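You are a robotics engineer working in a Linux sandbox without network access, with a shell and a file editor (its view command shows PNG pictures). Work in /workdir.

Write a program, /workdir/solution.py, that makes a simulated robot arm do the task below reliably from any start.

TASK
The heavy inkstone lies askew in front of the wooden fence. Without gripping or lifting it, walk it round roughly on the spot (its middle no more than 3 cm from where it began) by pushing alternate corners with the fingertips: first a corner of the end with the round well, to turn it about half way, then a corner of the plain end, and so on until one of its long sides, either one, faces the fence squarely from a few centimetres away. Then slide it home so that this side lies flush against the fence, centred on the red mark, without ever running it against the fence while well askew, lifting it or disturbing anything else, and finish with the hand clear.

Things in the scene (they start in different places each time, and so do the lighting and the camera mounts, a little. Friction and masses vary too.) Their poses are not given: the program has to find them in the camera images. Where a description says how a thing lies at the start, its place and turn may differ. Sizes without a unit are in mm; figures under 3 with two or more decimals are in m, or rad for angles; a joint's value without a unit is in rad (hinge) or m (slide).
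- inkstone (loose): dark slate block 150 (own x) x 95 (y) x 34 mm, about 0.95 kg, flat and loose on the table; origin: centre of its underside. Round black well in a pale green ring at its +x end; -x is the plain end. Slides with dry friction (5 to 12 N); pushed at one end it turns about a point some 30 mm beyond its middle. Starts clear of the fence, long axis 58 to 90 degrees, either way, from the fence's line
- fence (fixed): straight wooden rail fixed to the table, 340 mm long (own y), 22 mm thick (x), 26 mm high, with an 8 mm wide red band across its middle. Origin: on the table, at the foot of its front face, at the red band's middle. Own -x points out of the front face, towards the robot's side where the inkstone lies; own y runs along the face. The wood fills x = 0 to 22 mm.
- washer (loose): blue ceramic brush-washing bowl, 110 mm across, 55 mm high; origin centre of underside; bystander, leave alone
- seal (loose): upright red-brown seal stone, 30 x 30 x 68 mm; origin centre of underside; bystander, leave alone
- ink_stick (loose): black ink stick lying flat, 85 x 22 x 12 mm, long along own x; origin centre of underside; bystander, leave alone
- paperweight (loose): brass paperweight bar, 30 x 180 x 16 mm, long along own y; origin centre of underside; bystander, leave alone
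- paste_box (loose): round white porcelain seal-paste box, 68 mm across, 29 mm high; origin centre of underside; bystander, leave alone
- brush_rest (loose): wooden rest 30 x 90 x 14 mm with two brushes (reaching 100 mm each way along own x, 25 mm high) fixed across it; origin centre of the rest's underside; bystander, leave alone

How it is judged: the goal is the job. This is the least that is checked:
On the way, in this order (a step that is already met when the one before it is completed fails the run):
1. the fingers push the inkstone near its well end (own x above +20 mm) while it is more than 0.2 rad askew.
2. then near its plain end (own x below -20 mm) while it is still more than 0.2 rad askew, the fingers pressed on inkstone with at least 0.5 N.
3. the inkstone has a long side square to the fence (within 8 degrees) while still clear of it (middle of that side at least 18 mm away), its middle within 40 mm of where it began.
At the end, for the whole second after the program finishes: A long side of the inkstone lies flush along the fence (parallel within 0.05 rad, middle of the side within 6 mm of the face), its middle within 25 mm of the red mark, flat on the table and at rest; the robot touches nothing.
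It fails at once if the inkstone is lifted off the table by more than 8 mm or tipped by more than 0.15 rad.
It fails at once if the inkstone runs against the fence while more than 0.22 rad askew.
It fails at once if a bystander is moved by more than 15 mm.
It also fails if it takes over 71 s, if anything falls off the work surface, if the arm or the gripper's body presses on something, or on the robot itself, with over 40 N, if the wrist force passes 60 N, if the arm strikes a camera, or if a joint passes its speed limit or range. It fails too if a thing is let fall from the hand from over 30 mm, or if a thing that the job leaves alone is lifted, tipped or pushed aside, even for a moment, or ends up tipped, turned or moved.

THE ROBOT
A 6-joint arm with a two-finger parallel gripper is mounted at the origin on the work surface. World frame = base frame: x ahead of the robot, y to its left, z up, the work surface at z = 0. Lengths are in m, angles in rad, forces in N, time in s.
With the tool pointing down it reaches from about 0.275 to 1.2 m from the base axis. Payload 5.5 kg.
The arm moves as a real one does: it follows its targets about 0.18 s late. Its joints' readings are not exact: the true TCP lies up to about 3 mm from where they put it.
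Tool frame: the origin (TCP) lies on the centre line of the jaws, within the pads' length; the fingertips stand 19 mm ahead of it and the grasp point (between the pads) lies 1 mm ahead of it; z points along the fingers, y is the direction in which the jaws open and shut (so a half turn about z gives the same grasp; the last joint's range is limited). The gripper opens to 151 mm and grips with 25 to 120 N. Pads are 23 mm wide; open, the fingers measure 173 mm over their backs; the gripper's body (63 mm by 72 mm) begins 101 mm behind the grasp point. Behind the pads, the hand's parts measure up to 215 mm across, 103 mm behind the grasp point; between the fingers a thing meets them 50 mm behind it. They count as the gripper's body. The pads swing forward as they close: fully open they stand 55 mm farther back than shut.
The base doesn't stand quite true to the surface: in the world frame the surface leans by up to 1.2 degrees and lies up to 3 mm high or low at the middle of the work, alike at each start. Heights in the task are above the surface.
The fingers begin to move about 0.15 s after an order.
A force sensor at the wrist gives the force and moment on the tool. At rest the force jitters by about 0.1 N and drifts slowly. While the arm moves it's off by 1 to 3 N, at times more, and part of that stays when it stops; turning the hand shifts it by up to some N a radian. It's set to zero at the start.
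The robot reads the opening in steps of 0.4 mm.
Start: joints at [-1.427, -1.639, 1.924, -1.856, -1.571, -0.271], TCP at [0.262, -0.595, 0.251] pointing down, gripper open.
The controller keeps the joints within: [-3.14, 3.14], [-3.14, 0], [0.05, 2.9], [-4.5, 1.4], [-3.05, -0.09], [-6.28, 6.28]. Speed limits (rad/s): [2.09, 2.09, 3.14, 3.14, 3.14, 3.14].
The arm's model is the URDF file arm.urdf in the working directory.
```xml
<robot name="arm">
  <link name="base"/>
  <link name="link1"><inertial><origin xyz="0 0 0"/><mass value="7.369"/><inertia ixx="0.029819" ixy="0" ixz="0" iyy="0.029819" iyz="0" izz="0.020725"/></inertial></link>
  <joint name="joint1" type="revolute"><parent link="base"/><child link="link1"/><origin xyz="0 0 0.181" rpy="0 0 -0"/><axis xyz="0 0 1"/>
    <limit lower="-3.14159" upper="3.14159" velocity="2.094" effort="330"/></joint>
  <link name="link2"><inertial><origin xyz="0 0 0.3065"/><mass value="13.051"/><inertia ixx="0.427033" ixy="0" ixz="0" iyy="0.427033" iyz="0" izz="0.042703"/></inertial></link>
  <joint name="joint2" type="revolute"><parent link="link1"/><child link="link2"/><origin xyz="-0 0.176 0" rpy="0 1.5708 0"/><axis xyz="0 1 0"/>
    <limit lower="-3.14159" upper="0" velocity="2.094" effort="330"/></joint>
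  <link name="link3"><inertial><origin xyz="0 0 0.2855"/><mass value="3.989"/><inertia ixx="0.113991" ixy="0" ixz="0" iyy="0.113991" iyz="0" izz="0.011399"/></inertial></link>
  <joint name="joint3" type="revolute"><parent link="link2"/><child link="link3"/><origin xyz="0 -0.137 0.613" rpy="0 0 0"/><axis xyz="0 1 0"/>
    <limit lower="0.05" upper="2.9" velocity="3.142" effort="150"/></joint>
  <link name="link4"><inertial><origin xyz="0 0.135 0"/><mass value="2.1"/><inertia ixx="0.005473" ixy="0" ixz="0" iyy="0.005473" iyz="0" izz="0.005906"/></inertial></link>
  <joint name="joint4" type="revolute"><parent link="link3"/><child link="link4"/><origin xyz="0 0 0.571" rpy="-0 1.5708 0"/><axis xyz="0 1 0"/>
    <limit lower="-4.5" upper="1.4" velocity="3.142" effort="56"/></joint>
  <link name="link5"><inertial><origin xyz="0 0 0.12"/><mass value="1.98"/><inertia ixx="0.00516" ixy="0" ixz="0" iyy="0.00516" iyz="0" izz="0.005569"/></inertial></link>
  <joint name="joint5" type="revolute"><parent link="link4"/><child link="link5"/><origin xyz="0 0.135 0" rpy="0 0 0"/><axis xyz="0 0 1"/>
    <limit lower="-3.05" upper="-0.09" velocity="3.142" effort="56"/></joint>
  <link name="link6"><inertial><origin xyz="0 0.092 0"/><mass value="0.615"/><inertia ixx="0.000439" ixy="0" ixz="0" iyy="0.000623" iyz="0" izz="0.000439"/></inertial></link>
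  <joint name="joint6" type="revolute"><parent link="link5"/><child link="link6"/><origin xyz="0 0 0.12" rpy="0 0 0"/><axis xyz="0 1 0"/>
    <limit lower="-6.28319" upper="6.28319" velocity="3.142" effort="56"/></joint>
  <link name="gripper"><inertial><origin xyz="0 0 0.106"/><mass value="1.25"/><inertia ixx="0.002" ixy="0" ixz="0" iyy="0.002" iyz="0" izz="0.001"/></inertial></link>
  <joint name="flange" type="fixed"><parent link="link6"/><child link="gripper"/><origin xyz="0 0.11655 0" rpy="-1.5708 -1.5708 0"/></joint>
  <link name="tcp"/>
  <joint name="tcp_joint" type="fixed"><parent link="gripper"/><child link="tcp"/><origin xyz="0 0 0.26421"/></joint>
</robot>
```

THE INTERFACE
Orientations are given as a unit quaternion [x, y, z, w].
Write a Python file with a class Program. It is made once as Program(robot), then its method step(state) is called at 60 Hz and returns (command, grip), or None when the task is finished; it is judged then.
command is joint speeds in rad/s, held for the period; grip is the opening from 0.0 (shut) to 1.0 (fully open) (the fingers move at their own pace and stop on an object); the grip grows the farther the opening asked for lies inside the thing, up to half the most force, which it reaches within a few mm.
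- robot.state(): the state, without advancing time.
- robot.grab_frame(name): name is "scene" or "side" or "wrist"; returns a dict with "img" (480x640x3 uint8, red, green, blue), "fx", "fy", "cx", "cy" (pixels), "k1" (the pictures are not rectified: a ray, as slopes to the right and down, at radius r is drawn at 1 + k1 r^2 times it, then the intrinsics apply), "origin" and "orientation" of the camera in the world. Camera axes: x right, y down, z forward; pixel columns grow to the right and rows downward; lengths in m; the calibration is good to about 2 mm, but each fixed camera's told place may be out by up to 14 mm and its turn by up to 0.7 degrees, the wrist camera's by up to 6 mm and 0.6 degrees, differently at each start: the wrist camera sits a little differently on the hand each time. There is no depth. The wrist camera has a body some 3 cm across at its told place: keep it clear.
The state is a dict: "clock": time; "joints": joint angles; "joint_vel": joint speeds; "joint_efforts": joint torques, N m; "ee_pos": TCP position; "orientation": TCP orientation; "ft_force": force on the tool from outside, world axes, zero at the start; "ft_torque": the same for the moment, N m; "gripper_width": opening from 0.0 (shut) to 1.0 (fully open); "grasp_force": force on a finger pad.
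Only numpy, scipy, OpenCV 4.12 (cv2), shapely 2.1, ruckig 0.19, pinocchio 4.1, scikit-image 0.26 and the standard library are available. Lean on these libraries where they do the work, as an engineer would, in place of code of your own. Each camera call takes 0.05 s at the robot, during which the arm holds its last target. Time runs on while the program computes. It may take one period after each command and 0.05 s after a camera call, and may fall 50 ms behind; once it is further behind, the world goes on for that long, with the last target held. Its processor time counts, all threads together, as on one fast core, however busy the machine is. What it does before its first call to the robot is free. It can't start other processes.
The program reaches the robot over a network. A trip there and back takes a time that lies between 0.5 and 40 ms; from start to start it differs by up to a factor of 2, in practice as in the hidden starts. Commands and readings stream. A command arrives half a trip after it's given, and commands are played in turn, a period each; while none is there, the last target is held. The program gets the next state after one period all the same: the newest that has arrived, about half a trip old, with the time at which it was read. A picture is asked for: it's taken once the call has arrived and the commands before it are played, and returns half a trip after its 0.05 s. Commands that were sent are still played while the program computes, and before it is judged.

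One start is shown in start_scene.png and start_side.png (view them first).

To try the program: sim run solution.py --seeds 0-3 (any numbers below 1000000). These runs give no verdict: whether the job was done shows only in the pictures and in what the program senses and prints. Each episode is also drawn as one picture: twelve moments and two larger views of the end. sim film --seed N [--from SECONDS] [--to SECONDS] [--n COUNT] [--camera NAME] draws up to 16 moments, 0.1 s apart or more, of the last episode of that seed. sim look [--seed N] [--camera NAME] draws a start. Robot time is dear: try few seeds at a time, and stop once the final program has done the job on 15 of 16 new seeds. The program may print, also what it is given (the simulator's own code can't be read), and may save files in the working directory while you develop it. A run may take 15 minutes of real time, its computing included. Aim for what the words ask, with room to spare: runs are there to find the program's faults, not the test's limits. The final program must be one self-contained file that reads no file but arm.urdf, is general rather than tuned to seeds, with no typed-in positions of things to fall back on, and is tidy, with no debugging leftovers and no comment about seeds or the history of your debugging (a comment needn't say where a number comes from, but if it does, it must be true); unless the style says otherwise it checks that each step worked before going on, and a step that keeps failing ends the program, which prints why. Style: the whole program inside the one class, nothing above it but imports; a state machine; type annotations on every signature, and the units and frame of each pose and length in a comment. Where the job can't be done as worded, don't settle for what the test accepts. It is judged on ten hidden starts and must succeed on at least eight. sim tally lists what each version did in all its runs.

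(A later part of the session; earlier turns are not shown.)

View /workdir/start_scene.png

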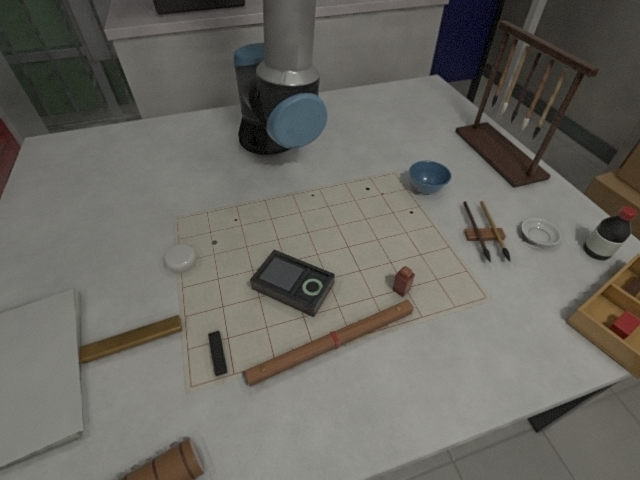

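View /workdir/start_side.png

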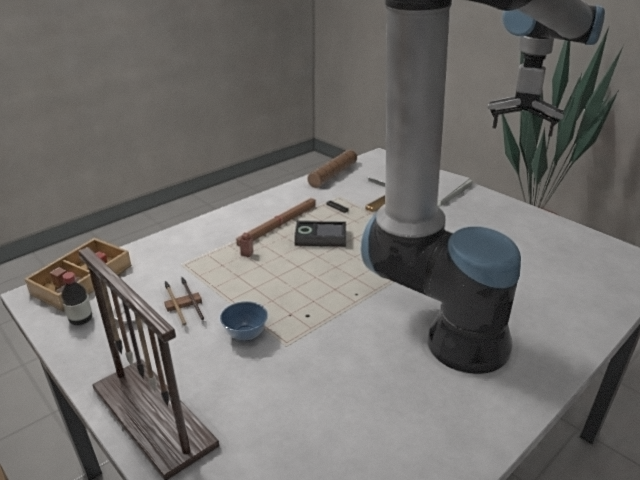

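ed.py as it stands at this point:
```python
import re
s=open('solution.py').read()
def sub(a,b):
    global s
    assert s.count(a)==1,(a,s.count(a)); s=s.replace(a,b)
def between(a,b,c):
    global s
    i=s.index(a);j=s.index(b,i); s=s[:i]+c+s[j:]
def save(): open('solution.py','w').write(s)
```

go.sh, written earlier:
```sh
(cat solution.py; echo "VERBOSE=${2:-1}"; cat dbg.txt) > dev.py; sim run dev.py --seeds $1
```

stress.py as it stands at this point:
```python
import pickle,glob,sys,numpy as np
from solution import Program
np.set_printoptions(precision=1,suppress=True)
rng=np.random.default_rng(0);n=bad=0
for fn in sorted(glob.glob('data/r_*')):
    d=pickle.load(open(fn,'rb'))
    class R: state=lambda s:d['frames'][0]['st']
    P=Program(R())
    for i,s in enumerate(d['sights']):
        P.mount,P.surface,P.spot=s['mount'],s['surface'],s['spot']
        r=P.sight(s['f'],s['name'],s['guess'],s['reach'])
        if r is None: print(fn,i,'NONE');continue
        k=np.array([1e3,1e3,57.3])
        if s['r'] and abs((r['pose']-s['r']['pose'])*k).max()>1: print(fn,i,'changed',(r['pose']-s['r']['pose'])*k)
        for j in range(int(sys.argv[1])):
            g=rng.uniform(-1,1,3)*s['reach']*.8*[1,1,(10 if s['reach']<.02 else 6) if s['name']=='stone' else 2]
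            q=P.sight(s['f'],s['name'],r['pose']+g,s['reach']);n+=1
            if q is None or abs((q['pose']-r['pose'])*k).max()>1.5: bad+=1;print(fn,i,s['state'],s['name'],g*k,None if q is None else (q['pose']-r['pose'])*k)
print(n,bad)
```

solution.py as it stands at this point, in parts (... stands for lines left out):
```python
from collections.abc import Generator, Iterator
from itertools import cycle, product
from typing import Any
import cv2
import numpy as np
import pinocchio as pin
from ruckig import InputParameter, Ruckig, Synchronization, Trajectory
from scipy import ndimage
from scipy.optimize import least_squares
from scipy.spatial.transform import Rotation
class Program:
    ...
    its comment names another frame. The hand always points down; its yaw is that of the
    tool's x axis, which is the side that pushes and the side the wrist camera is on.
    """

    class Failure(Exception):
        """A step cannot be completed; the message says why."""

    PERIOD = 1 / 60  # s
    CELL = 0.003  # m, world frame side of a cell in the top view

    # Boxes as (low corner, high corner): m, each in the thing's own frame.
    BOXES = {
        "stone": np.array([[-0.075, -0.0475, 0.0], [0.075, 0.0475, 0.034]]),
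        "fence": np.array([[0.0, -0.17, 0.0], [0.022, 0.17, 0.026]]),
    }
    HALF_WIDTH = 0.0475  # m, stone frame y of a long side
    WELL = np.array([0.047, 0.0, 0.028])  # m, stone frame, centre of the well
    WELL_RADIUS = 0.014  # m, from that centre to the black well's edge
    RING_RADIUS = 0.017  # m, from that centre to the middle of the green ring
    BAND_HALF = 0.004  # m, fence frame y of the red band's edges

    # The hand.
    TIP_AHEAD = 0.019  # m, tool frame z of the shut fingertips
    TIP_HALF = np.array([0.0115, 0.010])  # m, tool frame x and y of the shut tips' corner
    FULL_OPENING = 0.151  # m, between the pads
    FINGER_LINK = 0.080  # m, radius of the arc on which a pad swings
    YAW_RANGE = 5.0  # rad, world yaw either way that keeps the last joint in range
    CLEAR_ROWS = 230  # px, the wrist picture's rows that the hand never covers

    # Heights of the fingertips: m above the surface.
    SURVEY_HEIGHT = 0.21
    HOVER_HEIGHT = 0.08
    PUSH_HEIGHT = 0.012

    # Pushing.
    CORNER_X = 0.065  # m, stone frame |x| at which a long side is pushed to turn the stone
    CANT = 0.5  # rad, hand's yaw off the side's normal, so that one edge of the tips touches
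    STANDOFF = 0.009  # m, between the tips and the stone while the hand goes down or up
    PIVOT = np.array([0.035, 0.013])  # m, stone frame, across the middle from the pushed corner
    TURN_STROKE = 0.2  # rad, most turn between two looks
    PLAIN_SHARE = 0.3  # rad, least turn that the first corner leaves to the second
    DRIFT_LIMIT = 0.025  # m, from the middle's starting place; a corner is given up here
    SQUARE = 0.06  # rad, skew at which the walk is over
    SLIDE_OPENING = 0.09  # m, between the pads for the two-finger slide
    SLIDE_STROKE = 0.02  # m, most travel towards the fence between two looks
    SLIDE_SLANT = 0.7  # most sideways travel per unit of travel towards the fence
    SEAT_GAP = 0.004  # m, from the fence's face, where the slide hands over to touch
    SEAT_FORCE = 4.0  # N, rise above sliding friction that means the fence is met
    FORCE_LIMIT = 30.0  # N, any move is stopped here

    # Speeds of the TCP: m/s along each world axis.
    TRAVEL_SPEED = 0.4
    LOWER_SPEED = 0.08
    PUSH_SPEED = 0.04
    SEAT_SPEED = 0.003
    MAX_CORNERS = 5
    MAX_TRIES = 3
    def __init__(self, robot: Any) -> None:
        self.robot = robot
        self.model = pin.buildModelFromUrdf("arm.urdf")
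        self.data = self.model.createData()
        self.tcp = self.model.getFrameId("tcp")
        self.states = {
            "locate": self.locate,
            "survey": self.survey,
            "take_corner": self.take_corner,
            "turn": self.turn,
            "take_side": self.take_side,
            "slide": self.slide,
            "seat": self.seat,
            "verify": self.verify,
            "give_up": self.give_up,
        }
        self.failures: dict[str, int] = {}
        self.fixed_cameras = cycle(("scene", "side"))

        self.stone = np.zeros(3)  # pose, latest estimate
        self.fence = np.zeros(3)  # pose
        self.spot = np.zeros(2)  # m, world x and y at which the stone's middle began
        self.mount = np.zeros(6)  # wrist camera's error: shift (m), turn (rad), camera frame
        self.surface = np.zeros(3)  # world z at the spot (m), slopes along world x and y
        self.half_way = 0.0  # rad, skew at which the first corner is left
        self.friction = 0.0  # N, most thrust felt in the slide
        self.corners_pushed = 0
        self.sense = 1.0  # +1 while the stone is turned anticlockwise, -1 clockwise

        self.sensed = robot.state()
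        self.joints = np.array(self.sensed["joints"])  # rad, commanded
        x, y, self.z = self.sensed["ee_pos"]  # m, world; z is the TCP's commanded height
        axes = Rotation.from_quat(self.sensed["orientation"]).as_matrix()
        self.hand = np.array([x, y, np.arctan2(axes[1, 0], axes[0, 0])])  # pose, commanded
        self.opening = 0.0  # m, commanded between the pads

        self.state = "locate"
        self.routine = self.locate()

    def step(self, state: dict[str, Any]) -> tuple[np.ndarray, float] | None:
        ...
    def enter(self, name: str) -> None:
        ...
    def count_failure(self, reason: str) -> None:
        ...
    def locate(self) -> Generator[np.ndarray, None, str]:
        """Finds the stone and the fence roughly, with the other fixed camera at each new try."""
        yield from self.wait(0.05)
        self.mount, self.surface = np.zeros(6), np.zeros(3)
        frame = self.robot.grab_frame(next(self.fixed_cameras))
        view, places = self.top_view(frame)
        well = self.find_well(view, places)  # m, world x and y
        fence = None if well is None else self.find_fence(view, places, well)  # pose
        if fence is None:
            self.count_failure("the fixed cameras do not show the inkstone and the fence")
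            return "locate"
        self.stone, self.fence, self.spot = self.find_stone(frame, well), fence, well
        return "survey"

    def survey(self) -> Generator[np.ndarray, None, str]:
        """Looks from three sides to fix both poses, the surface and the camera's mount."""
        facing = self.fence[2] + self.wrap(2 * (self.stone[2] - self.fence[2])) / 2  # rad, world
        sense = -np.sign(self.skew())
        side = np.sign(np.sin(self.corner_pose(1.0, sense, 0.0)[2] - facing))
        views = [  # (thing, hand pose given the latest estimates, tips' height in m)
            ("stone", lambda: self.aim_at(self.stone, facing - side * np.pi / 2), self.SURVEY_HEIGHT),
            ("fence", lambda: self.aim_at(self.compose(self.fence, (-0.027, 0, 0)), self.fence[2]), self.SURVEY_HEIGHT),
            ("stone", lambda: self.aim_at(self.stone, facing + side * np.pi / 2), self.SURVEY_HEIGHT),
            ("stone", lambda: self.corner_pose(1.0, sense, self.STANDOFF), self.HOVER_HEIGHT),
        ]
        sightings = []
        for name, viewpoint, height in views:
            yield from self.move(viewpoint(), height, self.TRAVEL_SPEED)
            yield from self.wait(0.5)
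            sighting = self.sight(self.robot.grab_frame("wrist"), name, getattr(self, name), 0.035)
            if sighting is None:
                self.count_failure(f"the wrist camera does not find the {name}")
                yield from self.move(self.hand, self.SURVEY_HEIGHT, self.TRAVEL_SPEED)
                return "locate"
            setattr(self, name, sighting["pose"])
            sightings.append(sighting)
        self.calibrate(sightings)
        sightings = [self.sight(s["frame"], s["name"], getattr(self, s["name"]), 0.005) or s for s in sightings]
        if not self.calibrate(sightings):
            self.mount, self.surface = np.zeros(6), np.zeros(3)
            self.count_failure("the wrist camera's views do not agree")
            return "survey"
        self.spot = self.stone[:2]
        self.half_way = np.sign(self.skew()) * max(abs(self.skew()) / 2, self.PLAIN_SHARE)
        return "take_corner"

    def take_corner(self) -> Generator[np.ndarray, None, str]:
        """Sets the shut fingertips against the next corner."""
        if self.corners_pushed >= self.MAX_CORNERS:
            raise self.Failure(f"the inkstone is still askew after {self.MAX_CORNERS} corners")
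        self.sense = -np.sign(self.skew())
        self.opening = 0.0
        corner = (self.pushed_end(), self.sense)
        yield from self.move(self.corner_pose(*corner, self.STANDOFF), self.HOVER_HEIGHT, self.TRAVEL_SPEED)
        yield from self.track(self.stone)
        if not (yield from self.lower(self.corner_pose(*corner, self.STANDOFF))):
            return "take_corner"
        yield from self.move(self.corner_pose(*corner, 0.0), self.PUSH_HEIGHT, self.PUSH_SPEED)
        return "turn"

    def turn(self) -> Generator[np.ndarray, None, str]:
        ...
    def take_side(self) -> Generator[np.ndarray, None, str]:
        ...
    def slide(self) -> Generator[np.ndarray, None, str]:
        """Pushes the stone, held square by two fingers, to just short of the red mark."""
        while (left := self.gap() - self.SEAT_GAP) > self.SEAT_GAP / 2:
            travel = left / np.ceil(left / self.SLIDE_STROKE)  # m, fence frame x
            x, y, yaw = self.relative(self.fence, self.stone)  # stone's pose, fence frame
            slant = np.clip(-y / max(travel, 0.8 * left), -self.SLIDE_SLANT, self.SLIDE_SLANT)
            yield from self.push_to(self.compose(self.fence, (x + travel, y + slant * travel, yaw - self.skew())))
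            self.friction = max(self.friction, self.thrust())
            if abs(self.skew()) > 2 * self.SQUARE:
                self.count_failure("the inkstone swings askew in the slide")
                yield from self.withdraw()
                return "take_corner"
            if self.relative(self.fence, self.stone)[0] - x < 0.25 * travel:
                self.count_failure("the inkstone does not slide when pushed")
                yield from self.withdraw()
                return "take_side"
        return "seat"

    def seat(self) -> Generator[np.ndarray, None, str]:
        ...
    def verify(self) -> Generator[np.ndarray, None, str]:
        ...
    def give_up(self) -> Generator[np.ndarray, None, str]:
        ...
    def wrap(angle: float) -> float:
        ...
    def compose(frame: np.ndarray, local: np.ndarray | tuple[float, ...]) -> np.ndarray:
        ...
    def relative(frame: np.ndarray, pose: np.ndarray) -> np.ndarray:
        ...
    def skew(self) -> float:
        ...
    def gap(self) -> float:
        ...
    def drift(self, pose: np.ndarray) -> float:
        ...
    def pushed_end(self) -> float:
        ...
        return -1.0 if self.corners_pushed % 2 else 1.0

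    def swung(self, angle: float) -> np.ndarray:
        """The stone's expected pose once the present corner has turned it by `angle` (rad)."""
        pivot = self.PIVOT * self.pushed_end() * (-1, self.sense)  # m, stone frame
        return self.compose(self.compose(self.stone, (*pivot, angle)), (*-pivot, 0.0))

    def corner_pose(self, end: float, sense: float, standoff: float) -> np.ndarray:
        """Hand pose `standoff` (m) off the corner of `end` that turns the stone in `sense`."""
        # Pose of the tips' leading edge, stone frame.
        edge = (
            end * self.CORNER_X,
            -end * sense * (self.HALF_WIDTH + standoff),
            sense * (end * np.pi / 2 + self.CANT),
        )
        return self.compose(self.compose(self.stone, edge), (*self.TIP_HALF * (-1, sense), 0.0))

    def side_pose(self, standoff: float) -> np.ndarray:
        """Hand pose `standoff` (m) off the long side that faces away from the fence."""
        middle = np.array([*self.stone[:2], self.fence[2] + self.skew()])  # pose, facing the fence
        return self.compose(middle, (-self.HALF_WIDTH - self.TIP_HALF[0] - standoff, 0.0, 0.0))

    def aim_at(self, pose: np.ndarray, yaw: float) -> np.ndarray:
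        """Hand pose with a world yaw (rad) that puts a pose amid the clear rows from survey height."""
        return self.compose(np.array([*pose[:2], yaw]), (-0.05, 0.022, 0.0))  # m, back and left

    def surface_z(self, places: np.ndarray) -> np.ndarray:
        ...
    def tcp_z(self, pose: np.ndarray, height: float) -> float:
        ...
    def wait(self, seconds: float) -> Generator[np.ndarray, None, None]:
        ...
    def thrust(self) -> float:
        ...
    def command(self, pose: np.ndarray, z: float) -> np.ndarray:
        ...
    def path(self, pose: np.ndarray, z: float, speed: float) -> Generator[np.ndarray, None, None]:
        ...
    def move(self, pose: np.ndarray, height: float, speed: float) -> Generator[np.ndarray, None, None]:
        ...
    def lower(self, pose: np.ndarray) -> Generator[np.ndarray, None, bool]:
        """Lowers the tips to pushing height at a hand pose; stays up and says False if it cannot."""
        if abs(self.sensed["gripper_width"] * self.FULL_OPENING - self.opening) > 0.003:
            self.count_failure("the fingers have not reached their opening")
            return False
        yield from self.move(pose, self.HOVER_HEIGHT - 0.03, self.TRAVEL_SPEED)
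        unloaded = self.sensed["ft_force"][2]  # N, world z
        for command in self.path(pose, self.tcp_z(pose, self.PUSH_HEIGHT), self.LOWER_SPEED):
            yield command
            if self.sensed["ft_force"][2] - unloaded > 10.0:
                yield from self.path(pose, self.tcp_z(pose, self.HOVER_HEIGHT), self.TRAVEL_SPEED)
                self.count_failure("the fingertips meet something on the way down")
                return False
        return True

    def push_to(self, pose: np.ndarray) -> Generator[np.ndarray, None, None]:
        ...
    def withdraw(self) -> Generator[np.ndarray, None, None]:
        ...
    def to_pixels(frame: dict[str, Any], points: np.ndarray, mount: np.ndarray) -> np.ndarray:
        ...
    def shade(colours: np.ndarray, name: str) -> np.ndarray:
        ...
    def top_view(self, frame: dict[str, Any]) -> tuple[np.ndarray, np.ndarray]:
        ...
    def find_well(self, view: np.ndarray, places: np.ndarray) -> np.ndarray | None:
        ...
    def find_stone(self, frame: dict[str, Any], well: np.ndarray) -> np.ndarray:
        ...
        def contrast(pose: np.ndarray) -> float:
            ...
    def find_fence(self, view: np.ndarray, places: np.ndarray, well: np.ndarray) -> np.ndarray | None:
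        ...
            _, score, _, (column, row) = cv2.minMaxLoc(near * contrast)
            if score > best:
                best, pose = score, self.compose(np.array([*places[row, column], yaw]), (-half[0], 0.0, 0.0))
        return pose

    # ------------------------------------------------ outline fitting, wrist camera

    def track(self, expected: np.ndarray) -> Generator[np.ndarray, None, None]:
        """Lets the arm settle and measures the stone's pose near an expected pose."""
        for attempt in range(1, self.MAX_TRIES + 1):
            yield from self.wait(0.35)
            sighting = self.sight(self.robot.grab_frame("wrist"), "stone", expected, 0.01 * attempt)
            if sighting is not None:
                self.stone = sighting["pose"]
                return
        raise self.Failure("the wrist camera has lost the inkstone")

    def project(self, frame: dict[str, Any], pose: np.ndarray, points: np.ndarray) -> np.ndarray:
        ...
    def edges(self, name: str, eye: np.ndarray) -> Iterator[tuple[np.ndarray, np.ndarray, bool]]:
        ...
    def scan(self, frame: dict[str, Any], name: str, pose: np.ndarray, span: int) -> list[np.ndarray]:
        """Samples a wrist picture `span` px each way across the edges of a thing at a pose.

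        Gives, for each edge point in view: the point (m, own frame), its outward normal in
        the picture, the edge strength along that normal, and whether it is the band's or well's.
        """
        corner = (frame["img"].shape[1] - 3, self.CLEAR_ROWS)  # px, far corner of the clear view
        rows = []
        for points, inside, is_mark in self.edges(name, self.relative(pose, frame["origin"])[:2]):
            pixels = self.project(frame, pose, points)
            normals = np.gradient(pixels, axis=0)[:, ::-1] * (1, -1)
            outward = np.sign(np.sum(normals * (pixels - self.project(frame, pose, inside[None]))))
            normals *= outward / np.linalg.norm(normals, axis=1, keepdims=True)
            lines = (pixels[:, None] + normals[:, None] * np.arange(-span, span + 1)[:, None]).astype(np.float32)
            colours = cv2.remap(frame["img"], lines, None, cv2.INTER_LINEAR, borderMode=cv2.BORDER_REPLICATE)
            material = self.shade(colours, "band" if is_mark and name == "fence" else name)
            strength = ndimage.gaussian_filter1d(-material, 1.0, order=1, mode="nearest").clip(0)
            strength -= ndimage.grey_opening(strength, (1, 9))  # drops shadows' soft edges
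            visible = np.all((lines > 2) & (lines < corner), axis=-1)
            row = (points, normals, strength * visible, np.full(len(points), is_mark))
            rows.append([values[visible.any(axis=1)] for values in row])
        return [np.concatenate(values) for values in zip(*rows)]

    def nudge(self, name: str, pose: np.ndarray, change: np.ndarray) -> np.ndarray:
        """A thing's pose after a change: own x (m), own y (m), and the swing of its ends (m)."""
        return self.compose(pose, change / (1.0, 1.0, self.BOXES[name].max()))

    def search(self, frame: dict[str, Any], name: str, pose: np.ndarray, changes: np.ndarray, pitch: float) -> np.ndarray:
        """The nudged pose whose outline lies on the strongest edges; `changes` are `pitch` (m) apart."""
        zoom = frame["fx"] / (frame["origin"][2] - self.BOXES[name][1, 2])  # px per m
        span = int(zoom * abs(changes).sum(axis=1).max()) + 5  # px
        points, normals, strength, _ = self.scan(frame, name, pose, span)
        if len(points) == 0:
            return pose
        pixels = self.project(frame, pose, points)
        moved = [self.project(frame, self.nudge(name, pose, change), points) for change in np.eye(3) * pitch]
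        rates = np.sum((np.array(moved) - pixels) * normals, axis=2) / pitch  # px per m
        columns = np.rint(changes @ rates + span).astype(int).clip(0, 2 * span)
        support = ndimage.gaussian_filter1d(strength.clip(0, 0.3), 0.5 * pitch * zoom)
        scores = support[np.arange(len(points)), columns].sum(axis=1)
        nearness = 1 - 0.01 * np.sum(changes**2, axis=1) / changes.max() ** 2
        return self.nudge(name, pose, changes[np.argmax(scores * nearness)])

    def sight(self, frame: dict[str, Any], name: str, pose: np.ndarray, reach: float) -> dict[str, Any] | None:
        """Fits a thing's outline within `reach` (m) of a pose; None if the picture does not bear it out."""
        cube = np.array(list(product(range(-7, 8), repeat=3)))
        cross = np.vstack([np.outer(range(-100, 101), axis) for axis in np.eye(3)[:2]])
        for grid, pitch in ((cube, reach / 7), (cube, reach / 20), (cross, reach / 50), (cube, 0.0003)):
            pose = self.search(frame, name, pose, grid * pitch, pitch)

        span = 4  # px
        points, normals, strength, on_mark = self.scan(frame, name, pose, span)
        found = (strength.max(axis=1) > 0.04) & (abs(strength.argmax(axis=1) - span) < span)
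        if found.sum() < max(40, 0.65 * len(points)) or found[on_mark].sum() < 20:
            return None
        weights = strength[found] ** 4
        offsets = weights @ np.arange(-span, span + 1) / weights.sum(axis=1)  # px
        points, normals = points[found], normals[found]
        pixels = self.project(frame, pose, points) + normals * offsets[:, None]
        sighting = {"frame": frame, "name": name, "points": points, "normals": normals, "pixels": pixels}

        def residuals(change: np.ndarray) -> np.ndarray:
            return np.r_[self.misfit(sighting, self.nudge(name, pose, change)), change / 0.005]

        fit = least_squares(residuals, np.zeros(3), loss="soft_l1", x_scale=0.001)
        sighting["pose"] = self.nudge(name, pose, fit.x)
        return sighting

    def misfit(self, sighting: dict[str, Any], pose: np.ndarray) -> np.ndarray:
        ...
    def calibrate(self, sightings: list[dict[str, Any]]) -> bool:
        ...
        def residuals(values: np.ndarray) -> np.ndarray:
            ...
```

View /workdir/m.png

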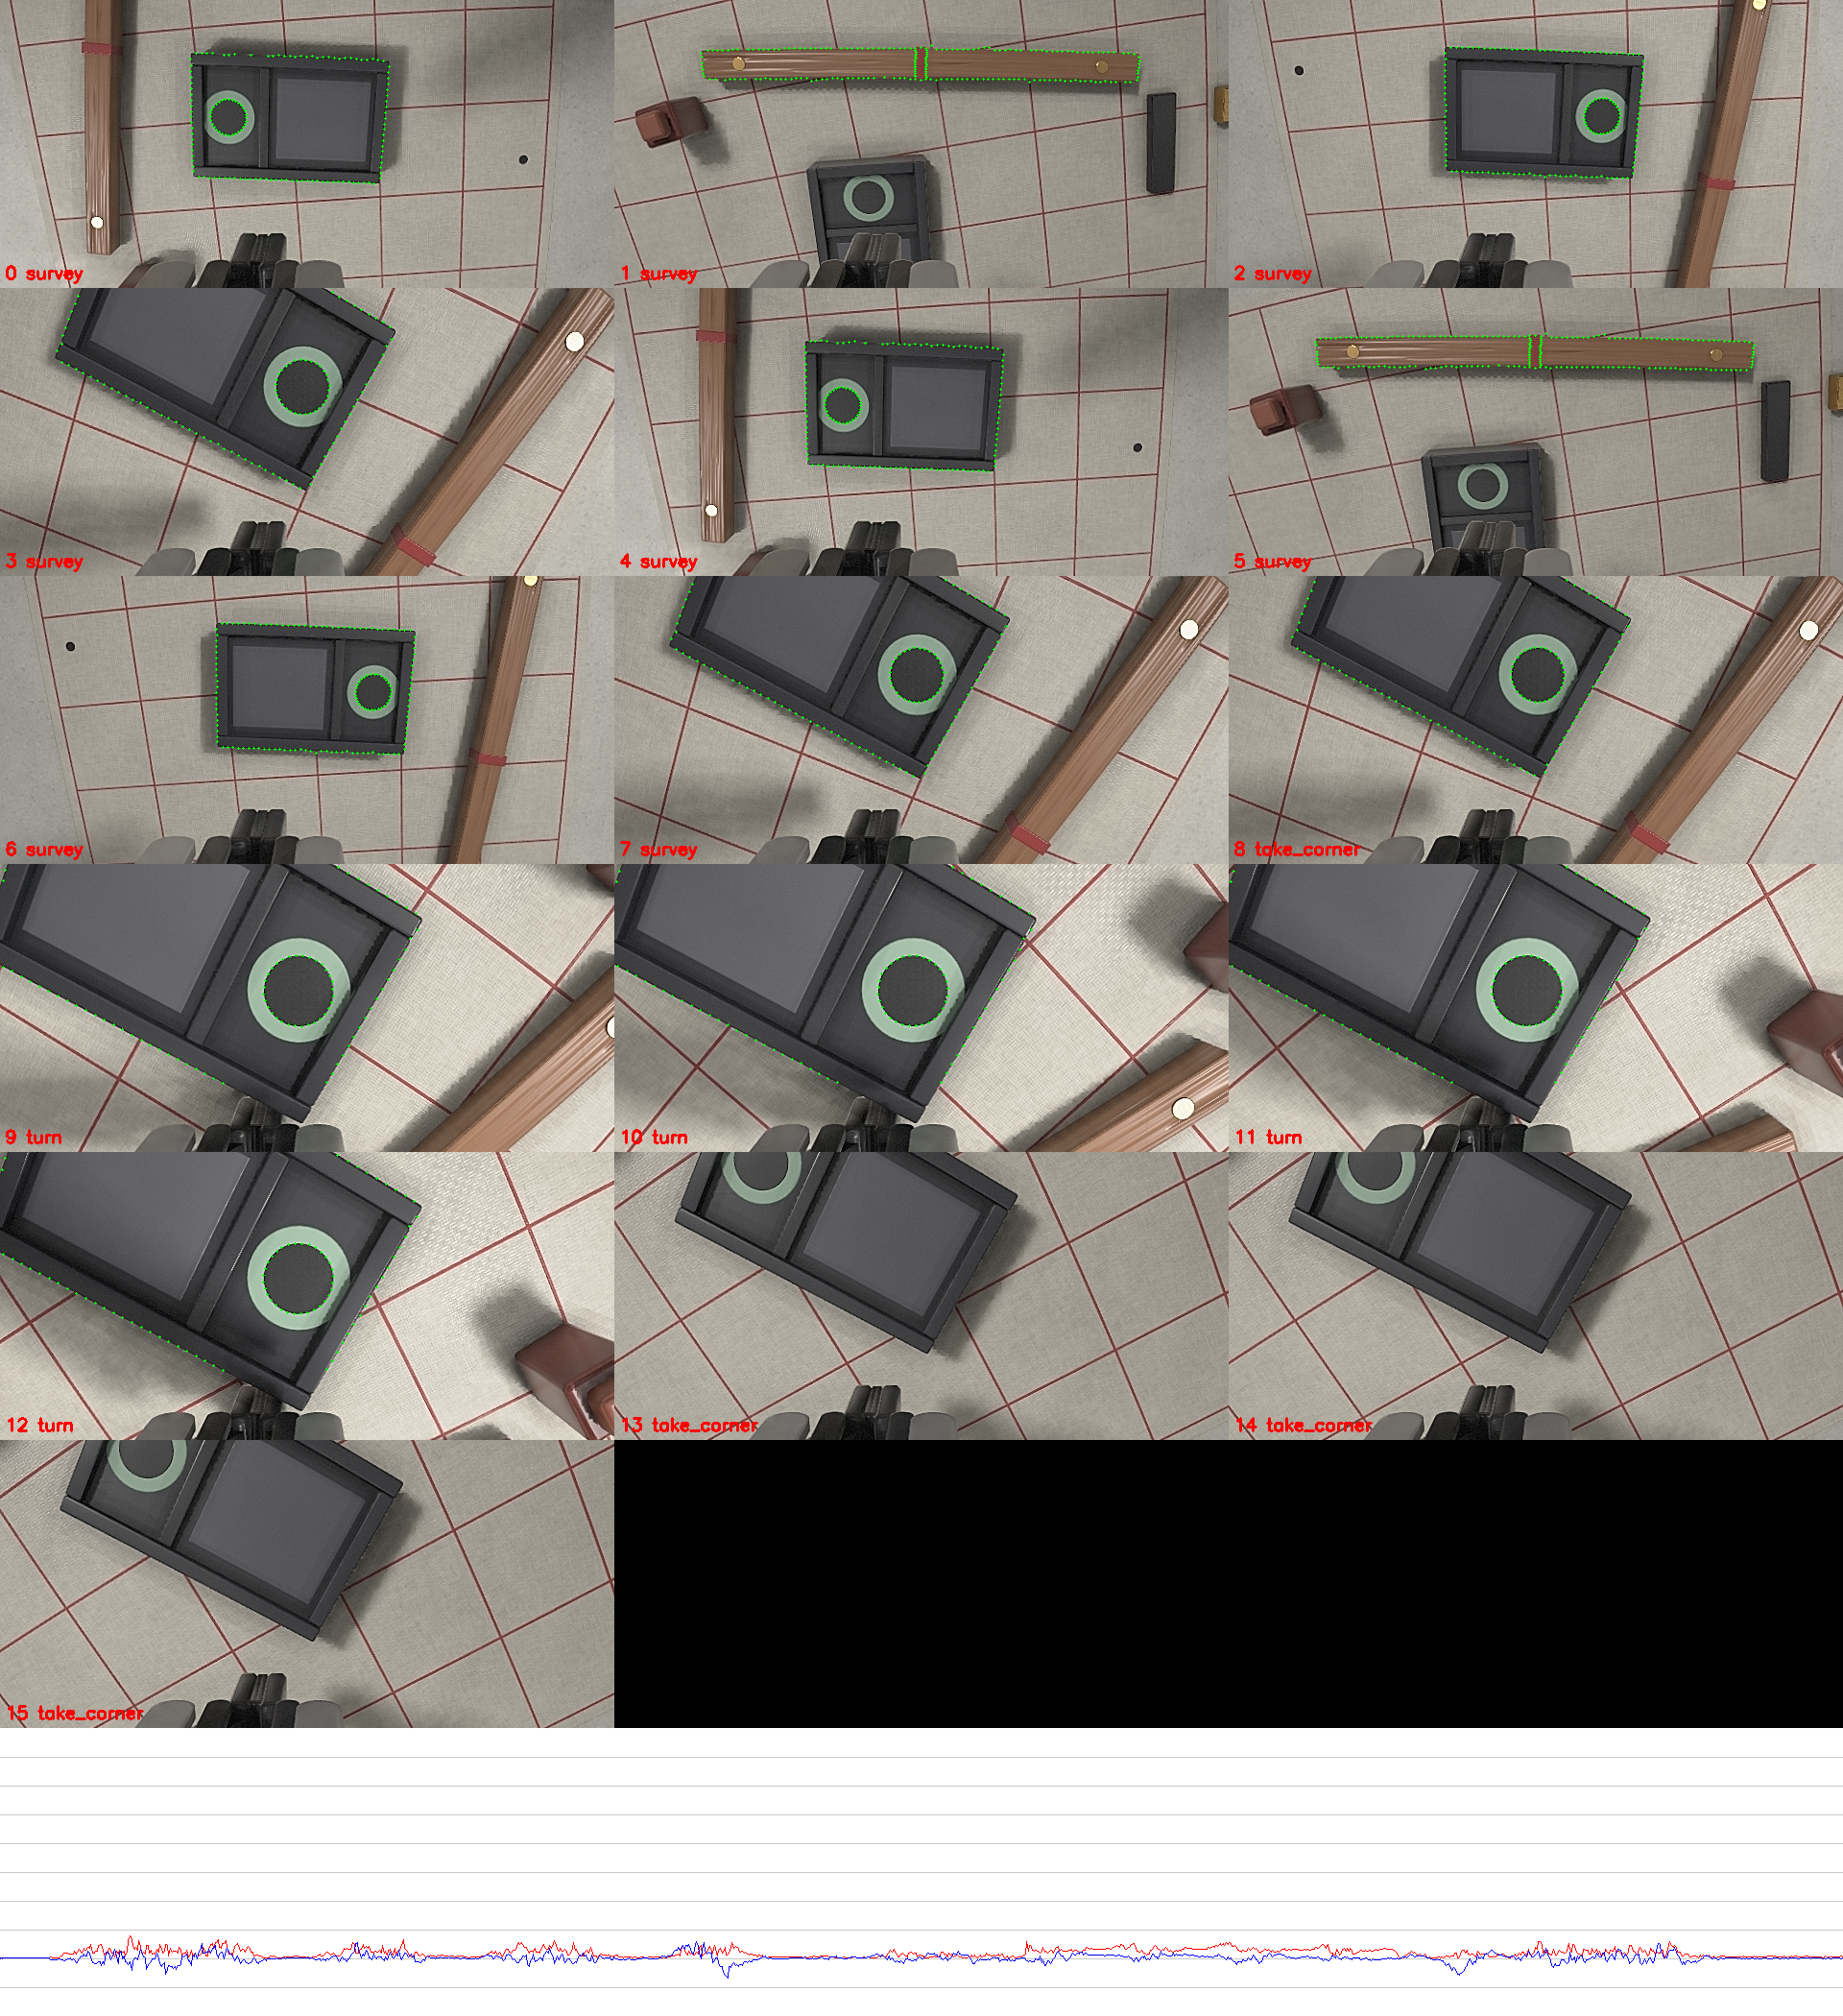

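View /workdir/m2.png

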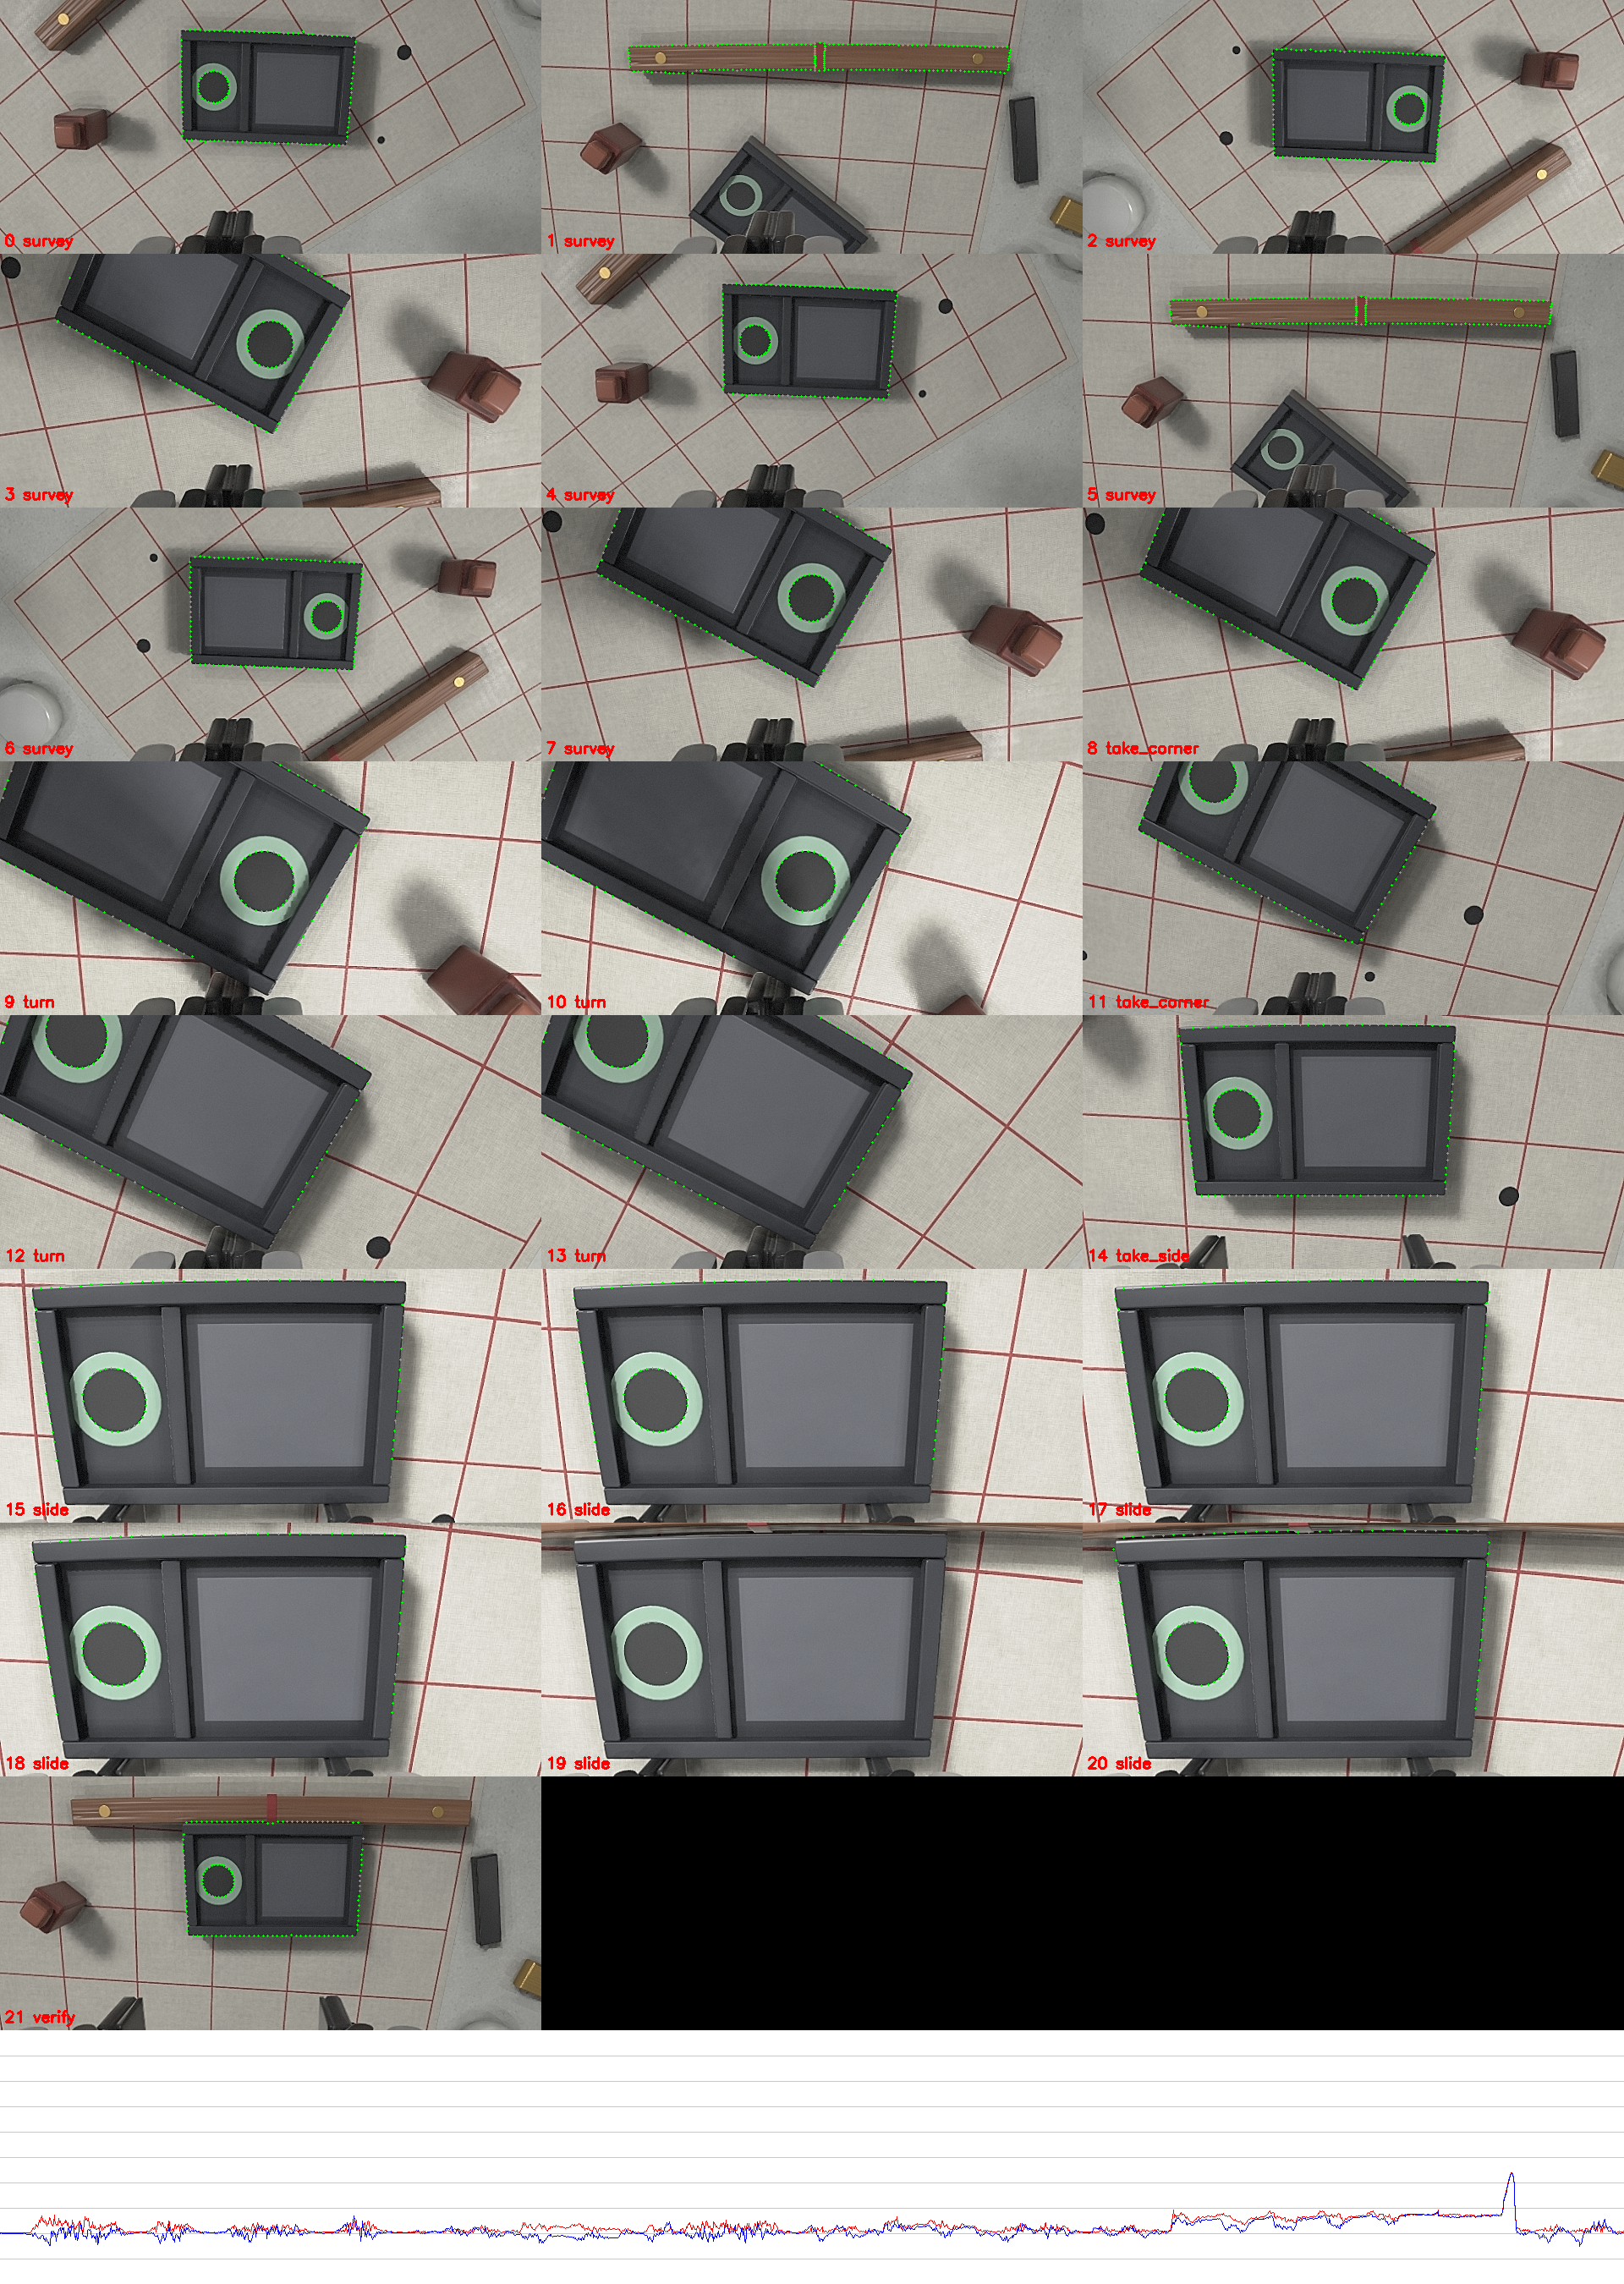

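```bash
cd /workdir; python3 - <<'E'
from ed import *
sub("found[on_mark].sum() < 20:","found[on_mark].sum() < 0.5 * on_mark.sum() - 2:")
sub('''            row = (points, normals''','''            if name == "stone":  # edges close to the fence are lost in the dark gap
                x, _, yaw = self.relative(self.fence, pose)  # stone's pose, fence frame
                visible[x + points[:, :2] @ (np.cos(yaw), -np.sin(yaw)) > -self.DARK_GAP] = False
            row = (points, normals''')
sub("\n    # The hand.","    DARK_GAP = 0.015  # m, from the fence's face, within which the stone's edges are not used\n\n    # The hand.")
between("        facing = self.fence[2] + self.wrap","        self.calibrate(sightings)\n",'''        self.choose_way_round()
        facing = self.fence[2] + self.wrap(2 * (self.stone[2] - self.fence[2])) / 2  # rad, world
        quarter = np.sign(np.sin(self.corner_pose(0.0)[2] - facing)) * np.pi / 2  # rad, towards the first push
        before_fence = self.compose(self.fence, (-0.027, 0.0, 0.0))  # pose; aiming here looks straight down on it
        sightings = [
            (yield from self.inspect("stone", self.aim_at(self.stone, facing - quarter), self.SURVEY_HEIGHT)),
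            (yield from self.inspect("fence", self.aim_at(before_fence, self.fence[2]), self.SURVEY_HEIGHT)),
            (yield from self.inspect("stone", self.aim_at(self.stone, facing + quarter), self.SURVEY_HEIGHT)),
        ]
        if all(sightings):
            self.choose_way_round()
            sightings.append((yield from self.inspect("stone", self.corner_pose(self.STANDOFF), self.HOVER_HEIGHT)))
        if not all(sightings):
            self.count_failure("the wrist camera does not find the inkstone and the fence")
            yield from self.move(self.hand, self.SURVEY_HEIGHT, self.TRAVEL_SPEED)
            return "locate"
''')
sub("        self.stone, self.fence, self.spot = self.find_stone(frame, well), fence, well\n","        self.stone, self.fence = self.find_stone(frame, well), fence\n        self.spot = self.stone[:2]\n")
sub("    def track(",'''    def inspect(self, name: str, pose: np.ndarray, height: float) -> Generator[np.ndarray, None, dict[str, Any] | None]:
        """Sights a roughly known thing from a hand pose, tips `height` (m) up, and updates its pose."""
        yield from self.move(pose, height, self.TRAVEL_SPEED)
        yield from self.wait(0.5)
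        sighting = self.sight(self.robot.grab_frame("wrist"), name, getattr(self, name), self.SURVEY_REACH)
        if sighting is not None:
            setattr(self, name, sighting["pose"])
        return sighting

    def track(''')
sub("0.01 * attempt","self.TRACK_REACH * attempt")
sub("0.005) or s for","self.TRACK_REACH) or s for")
sub("    CLEAR_ROWS = 230  # px, the wrist picture's rows that the hand never covers\n",'''
    # Seeing.
    CELL = 0.003  # m, world frame side of a cell in the top view
    CLEAR_ROWS = 225  # px, the wrist picture's upper rows, which the hand does not cover
    SURVEY_REACH = 0.035  # m, searched round a pose that comes from a fixed camera
    TRACK_REACH = 0.01  # m, searched round a pose that comes from the wrist camera
''')
sub("    PERIOD = 1 / 60  # s\n    CELL = 0.003  # m, world frame side of a cell in the top view\n","    PERIOD = 1 / 60  # s\n")
between("    def skew(","    def gap(",'''    def choose_way_round(self) -> None:
        """Picks the shorter way to square; if both are alike, the one that drifts towards the mark."""
        _, y, yaw = self.relative(self.fence, self.stone)  # stone's pose, fence frame
        self.square_yaw = np.copysign(np.pi / 2, np.sin(yaw) if abs(np.sin(yaw)) > 0.08 else -y)
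        self.sense = -np.sign(self.skew())

    def skew(self) -> float:
        """Angle (rad) from where the stone is square to the fence to where it lies."""
        return self.wrap(self.stone[2] - self.fence[2] - self.square_yaw)

''')
sub("        self.half_way = 0.0","        self.square_yaw = 0.0  # rad, fence frame yaw that the stone is turned to\n        self.half_way = 0.0")
sub('''end: float, sense: float, standoff: float) -> np.ndarray:
        """Hand pose `standoff` (m) off the corner of `end` that turns the stone in `sense`."""
''','''standoff: float) -> np.ndarray:
        """Hand pose `standoff` (m) off the long side, at the corner whose turn it is."""
        end, sense = self.pushed_end(), self.sense
''')
sub("        corner = (self.pushed_end(), self.sense)\n","")
import ed; ed.s=ed.s.replace("*corner, ","")
sub('''in the slide")
                yield from self.withdraw()
                return "take_corner"''','''in the slide")
                yield from self.withdraw()
                return "take_side"''')
sub('''        if abs(self.sensed["gripper_width"]''','''        if -self.relative(self.fence, pose)[0] < self.TIP_HALF[0] + self.STANDOFF:
            raise self.Failure("there is no room for the fingertips between the inkstone and the fence")
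        if abs(self.sensed["gripper_width"]''')
sub("self.HOVER_HEIGHT - 0.03","self.APPROACH_HEIGHT")
sub("    PUSH_HEIGHT =","    APPROACH_HEIGHT = 0.045\n    PUSH_HEIGHT =")
sub("SLIDE_SLANT = 0.7","SLIDE_SLANT = 0.8")
sub("SEAT_FORCE = 4.0","SEAT_FORCE = 3.0")
sub('''    def search(self, frame: dict[str, Any], name: str, pose: np.ndarray, changes: np.ndarray, pitch: float) -> np.ndarray:''','''    def search(
        self, frame: dict[str, Any], name: str, pose: np.ndarray, changes: np.ndarray, pitch: float
    ) -> np.ndarray:''')
save()
E
sed -i "s/P=Program(R())$/P=Program(R());P.fence=d['fence']/" stress.py; python3 stress.py 5; awk 'length>120{print FNR}' solution.py; sh go.sh 20-21
```

```text
data/r_1.0219-0.1364.pkl 20 changed [-1.9  0.2 -0.8]
data/r_1.0291-0.1385.pkl 11 changed [-6.3 -6.2  0. ]
data/r_1.0291-0.1385.pkl 12 changed [-5.4 -6.5  0.1]
data/r_1.0291-0.1385.pkl 13 changed [-4.8 -7.2  0.1]
data/r_1.0306-0.1474.pkl 10 changed [-4.2  7.1  0.3]
data/r_1.0306-0.1474.pkl 11 changed [-5.6  6.2  0.2]
data/r_1.0306-0.1474.pkl 12 changed [-6.4  5.3  0.1]
data/r_1.0306-0.1474.pkl 14 changed [-7.8  3.3 -0.1]
580 0
187
seed 20: ran (35.02 s, 0.5 s of it while the program computed)
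  peaks (forces smoothed over 0.04 s; joint_speed as a share of its limit): {'wrist_N': 15.09, 'joint_speed': 0.61}
  printed:
    cal True [-0.0024  0.0007  0.0008  0.0063  0.0053 -0.0019] [0.0005 0.0095 0.0042] [ 0.5034 -0.0282] [0.4, 0.34, 0.36, 0.36]
    cal True [-0.0023  0.0007  0.0008  0.0063  0.0052 -0.0022] [0.0005 0.0096 0.005 ] [ 0.5034 -0.0282] [0.39, 0.41, 0.36, 0.3]
    9.4 take_corner rel [-148.3  -34.2   59.3] err [-0.  0. -0.] hand [ 61.8 -71.4 118.7] drift 0.0 F [ 0.  -0.5  0.2] 108
    11.9 turn rel [-151.5  -31.    66.1] err [-0.1  0.2  0. ] hand [ 61.9 -62.6 118.7] drift 4.6 F [-0.5 -1.4 -0.7] 83
    12.9 turn rel [-154.9  -28.2   72.8] err [-0.  0.  0.] hand [ 61.9 -62.7 118.6] drift 9.0 F [-0.7 -1.4 -0.8] 82
    16.8 take_corner rel [-154.9  -28.2   73. ] err [-0.1  0.   0.1] hand [-61.5  71.5 -61.5] drift 9.0 F [-0.2  0.2  0. ] 96
    19.3 turn rel [-149.9  -30.8   81.4] err [ 0.5 -0.3 -0.1] hand [-62.3  62.6 -61.3] drift 3.8 F [0.5 1.7 1.6] 69
    20.3 turn rel [-144.8  -33.1   90. ] err [0.1 0.  0. ] hand [-62.4  62.6 -61.3] drift 3.6 F [0.9 1.7 1.2] 69
    22.7 take_side rel [-144.7  -33.1   90.1] err [-0.  -0.1  0.1] hand [  0.1  68.1 -90.1] drift 3.7 F [-0.4  0.2 -0.1] 144
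    25.4 slide rel [-127.3  -25.    90.4] err [-0.2  1.3  0.4] hand [  0.6  59.7 -90.4] drift 22.9 F [-1.4  3.1  2.6] 101
    26.4 slide rel [-108.4  -17.2   90. ] err [ 0. -0.  0.] hand [  0.6  59.8 -90.4] drift 43.4 F [-1.7  3.4  2.9] 101
    27.5 slide rel [-89.4 -10.   90. ] err [-0.  0. -0.] hand [  0.6  59.8 -90.4] drift 63.6 F [-1.4  3.6  3.2] 101
    28.6 slide rel [-70.4  -3.7  90.1] err [ 0.  -0.1  0. ] hand [  0.6  59.8 -90.4] drift 83.6 F [-1.3  3.3  3.5] 101
    29.6 slide rel [-51.9   0.1  89.8] err [ 0.1  0.4 -0.2] hand [  0.2  59.4 -90.2] drift 102.3 F [-1.   3.7  3.5] 62
    33.6 verify rel [-47.9  -0.3  90. ] err [-0.4 -4.   0.3] hand [ 22.4  54.  -90. ] drift 105.9 F [-0.5  0.4  0. ] 103
    The inkstone is home: gap 0.4 mm, skew 0.000 rad, -0.3 mm off the mark
    log 1.0239-0.1731 corners 2 maxdrift 9.0 start [-0.1483 -0.0342  1.0347]
seed 21: ran (40.28 s, 0.55 s of it while the program computed)
  peaks (forces smoothed over 0.04 s; joint_speed as a share of its limit): {'wrist_N': 13.61, 'joint_speed': 0.61}
  printed:
    cal True [-0.0014  0.0011  0.001  -0.0015 -0.0039 -0.    ] [0.0006 0.0083 0.0041] [ 0.4951 -0.0007] [0.35, 0.54, 0.33, 0.39]
    cal True [-0.0013  0.0011  0.001  -0.0016 -0.0041  0.    ] [0.0006 0.0081 0.004 ] [ 0.4951 -0.0007] [0.38, 0.55, 0.32, 0.41]
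    10.6 take_corner rel [-141.2   38.1    4.3] err [ 0.1 -0.1  0. ] hand [ 61.7  71.4 241.3] drift 0.1 F [ 0.3 -0.2 -0.1] 106
    13.2 turn rel [-139.5   31.8   -5.4] err [-0.4 -0.6 -0.2] hand [ 61.9  63.2 241.6] drift 6.6 F [-0.8  0.8  0.6] 92
    14.3 turn rel [-138.6   25.8  -14.8] err [-0.1 -0.  -0. ] hand [ 62.   63.3 241.6] drift 12.7 F [-1.   1.1  0.1] 92
    15.4 turn rel [-138.5   19.7  -24.2] err [-0.1  0.  -0. ] hand [ 62.1  63.3 241.6] drift 18.6 F [-0.6  1.1 -0.5] 92
    16.5 turn rel [-139.4   13.8  -33.6] err [-0.   0.1 -0.1] hand [ 62.   63.3 241.7] drift 24.5 F [-0.5  1.  -0.8] 92
    20.4 take_corner rel [-138.9   13.9  -33.7] err [ 0.4  0.4 -0.1] hand [-62.  -71.8  61.5] drift 24.4 F [0.2 0.1 0. ] 91
    23.1 turn rel [-135.9   21.   -45. ] err [ 0.3  0.6 -0. ] hand [-62.  -63.   61.4] drift 18.0 F [ 0.9 -1.6  1.5] 77
    24.3 turn rel [-132.2   27.3  -56.2] err [0. 0. 0.] hand [-62.1 -63.   61.4] drift 14.2 F [ 0.7 -1.4  1.3] 77
    25.3 turn rel [-127.3   32.7  -67.4] err [ 0.1 -0.1  0.1] hand [-62.2 -62.9  61.3] drift 14.9 F [ 0.7 -1.5  1. ] 77
    26.4 turn rel [-121.3   37.1  -78.8] err [ 0.2  0.2 -0.1] hand [-62.3 -63.2  61.4] drift 20.0 F [ 1.2 -1.2  0.9] 76
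    27.3 turn rel [-116.6   39.4  -87. ] err [ 0.1 -0.1  0.1] hand [-62.5 -63.   61.3] drift 24.7 F [ 1.2 -1.1  0.9] 76
    29.8 take_side rel [-116.8   39.4  -86.9] err [ 0.1 -0.2  0.1] hand [ -0.1 -67.8  89.9] drift 24.5 F [ 0.   0.1 -0.1] 144
    32.3 slide rel [-101.5   28.7  -90. ] err [-1.7 -1.1  0. ] hand [  1.6 -59.9  90. ] drift 40.8 F [-1.7 -2.4  1.6] 76
    33.2 slide rel [-85.6  16.8 -89.4] err [-0.  -0.7  0.6] hand [  1.  -59.2  89.4] drift 59.6 F [-1.7 -2.4  1.2] 85
    34.2 slide rel [-68.5   6.3 -90.1] err [ 0.  0. -0.] hand [  1.  -59.2  89.4] drift 79.4 F [-1.9 -2.8  1.9] 86
    35.2 slide rel [-51.   -0.1 -90.4] err [ 0.1  0.5 -0.4] hand [  1.4 -59.7  89.8] drift 98.1 F [-0.9 -3.3  2.8] 62
    38.9 verify rel [-48.1  -0.7 -90.4] err [ 0.5  2.8 -0. ] hand [-22.2 -53.   90.4] drift 100.9 F [0.1 0.  0.1] 102
    The inkstone is home: gap 0.6 mm, skew -0.007 rad, -0.7 mm off the mark
    log 1.0122-0.1798 corners 2 maxdrift 24.7 start [-0.1412  0.0381  0.075 ]
seed 20 drawn, picture: /workdir/pics/film_14_20.png
seed 21 drawn, picture: /workdir/pics/film_14_21.png
2 run
```

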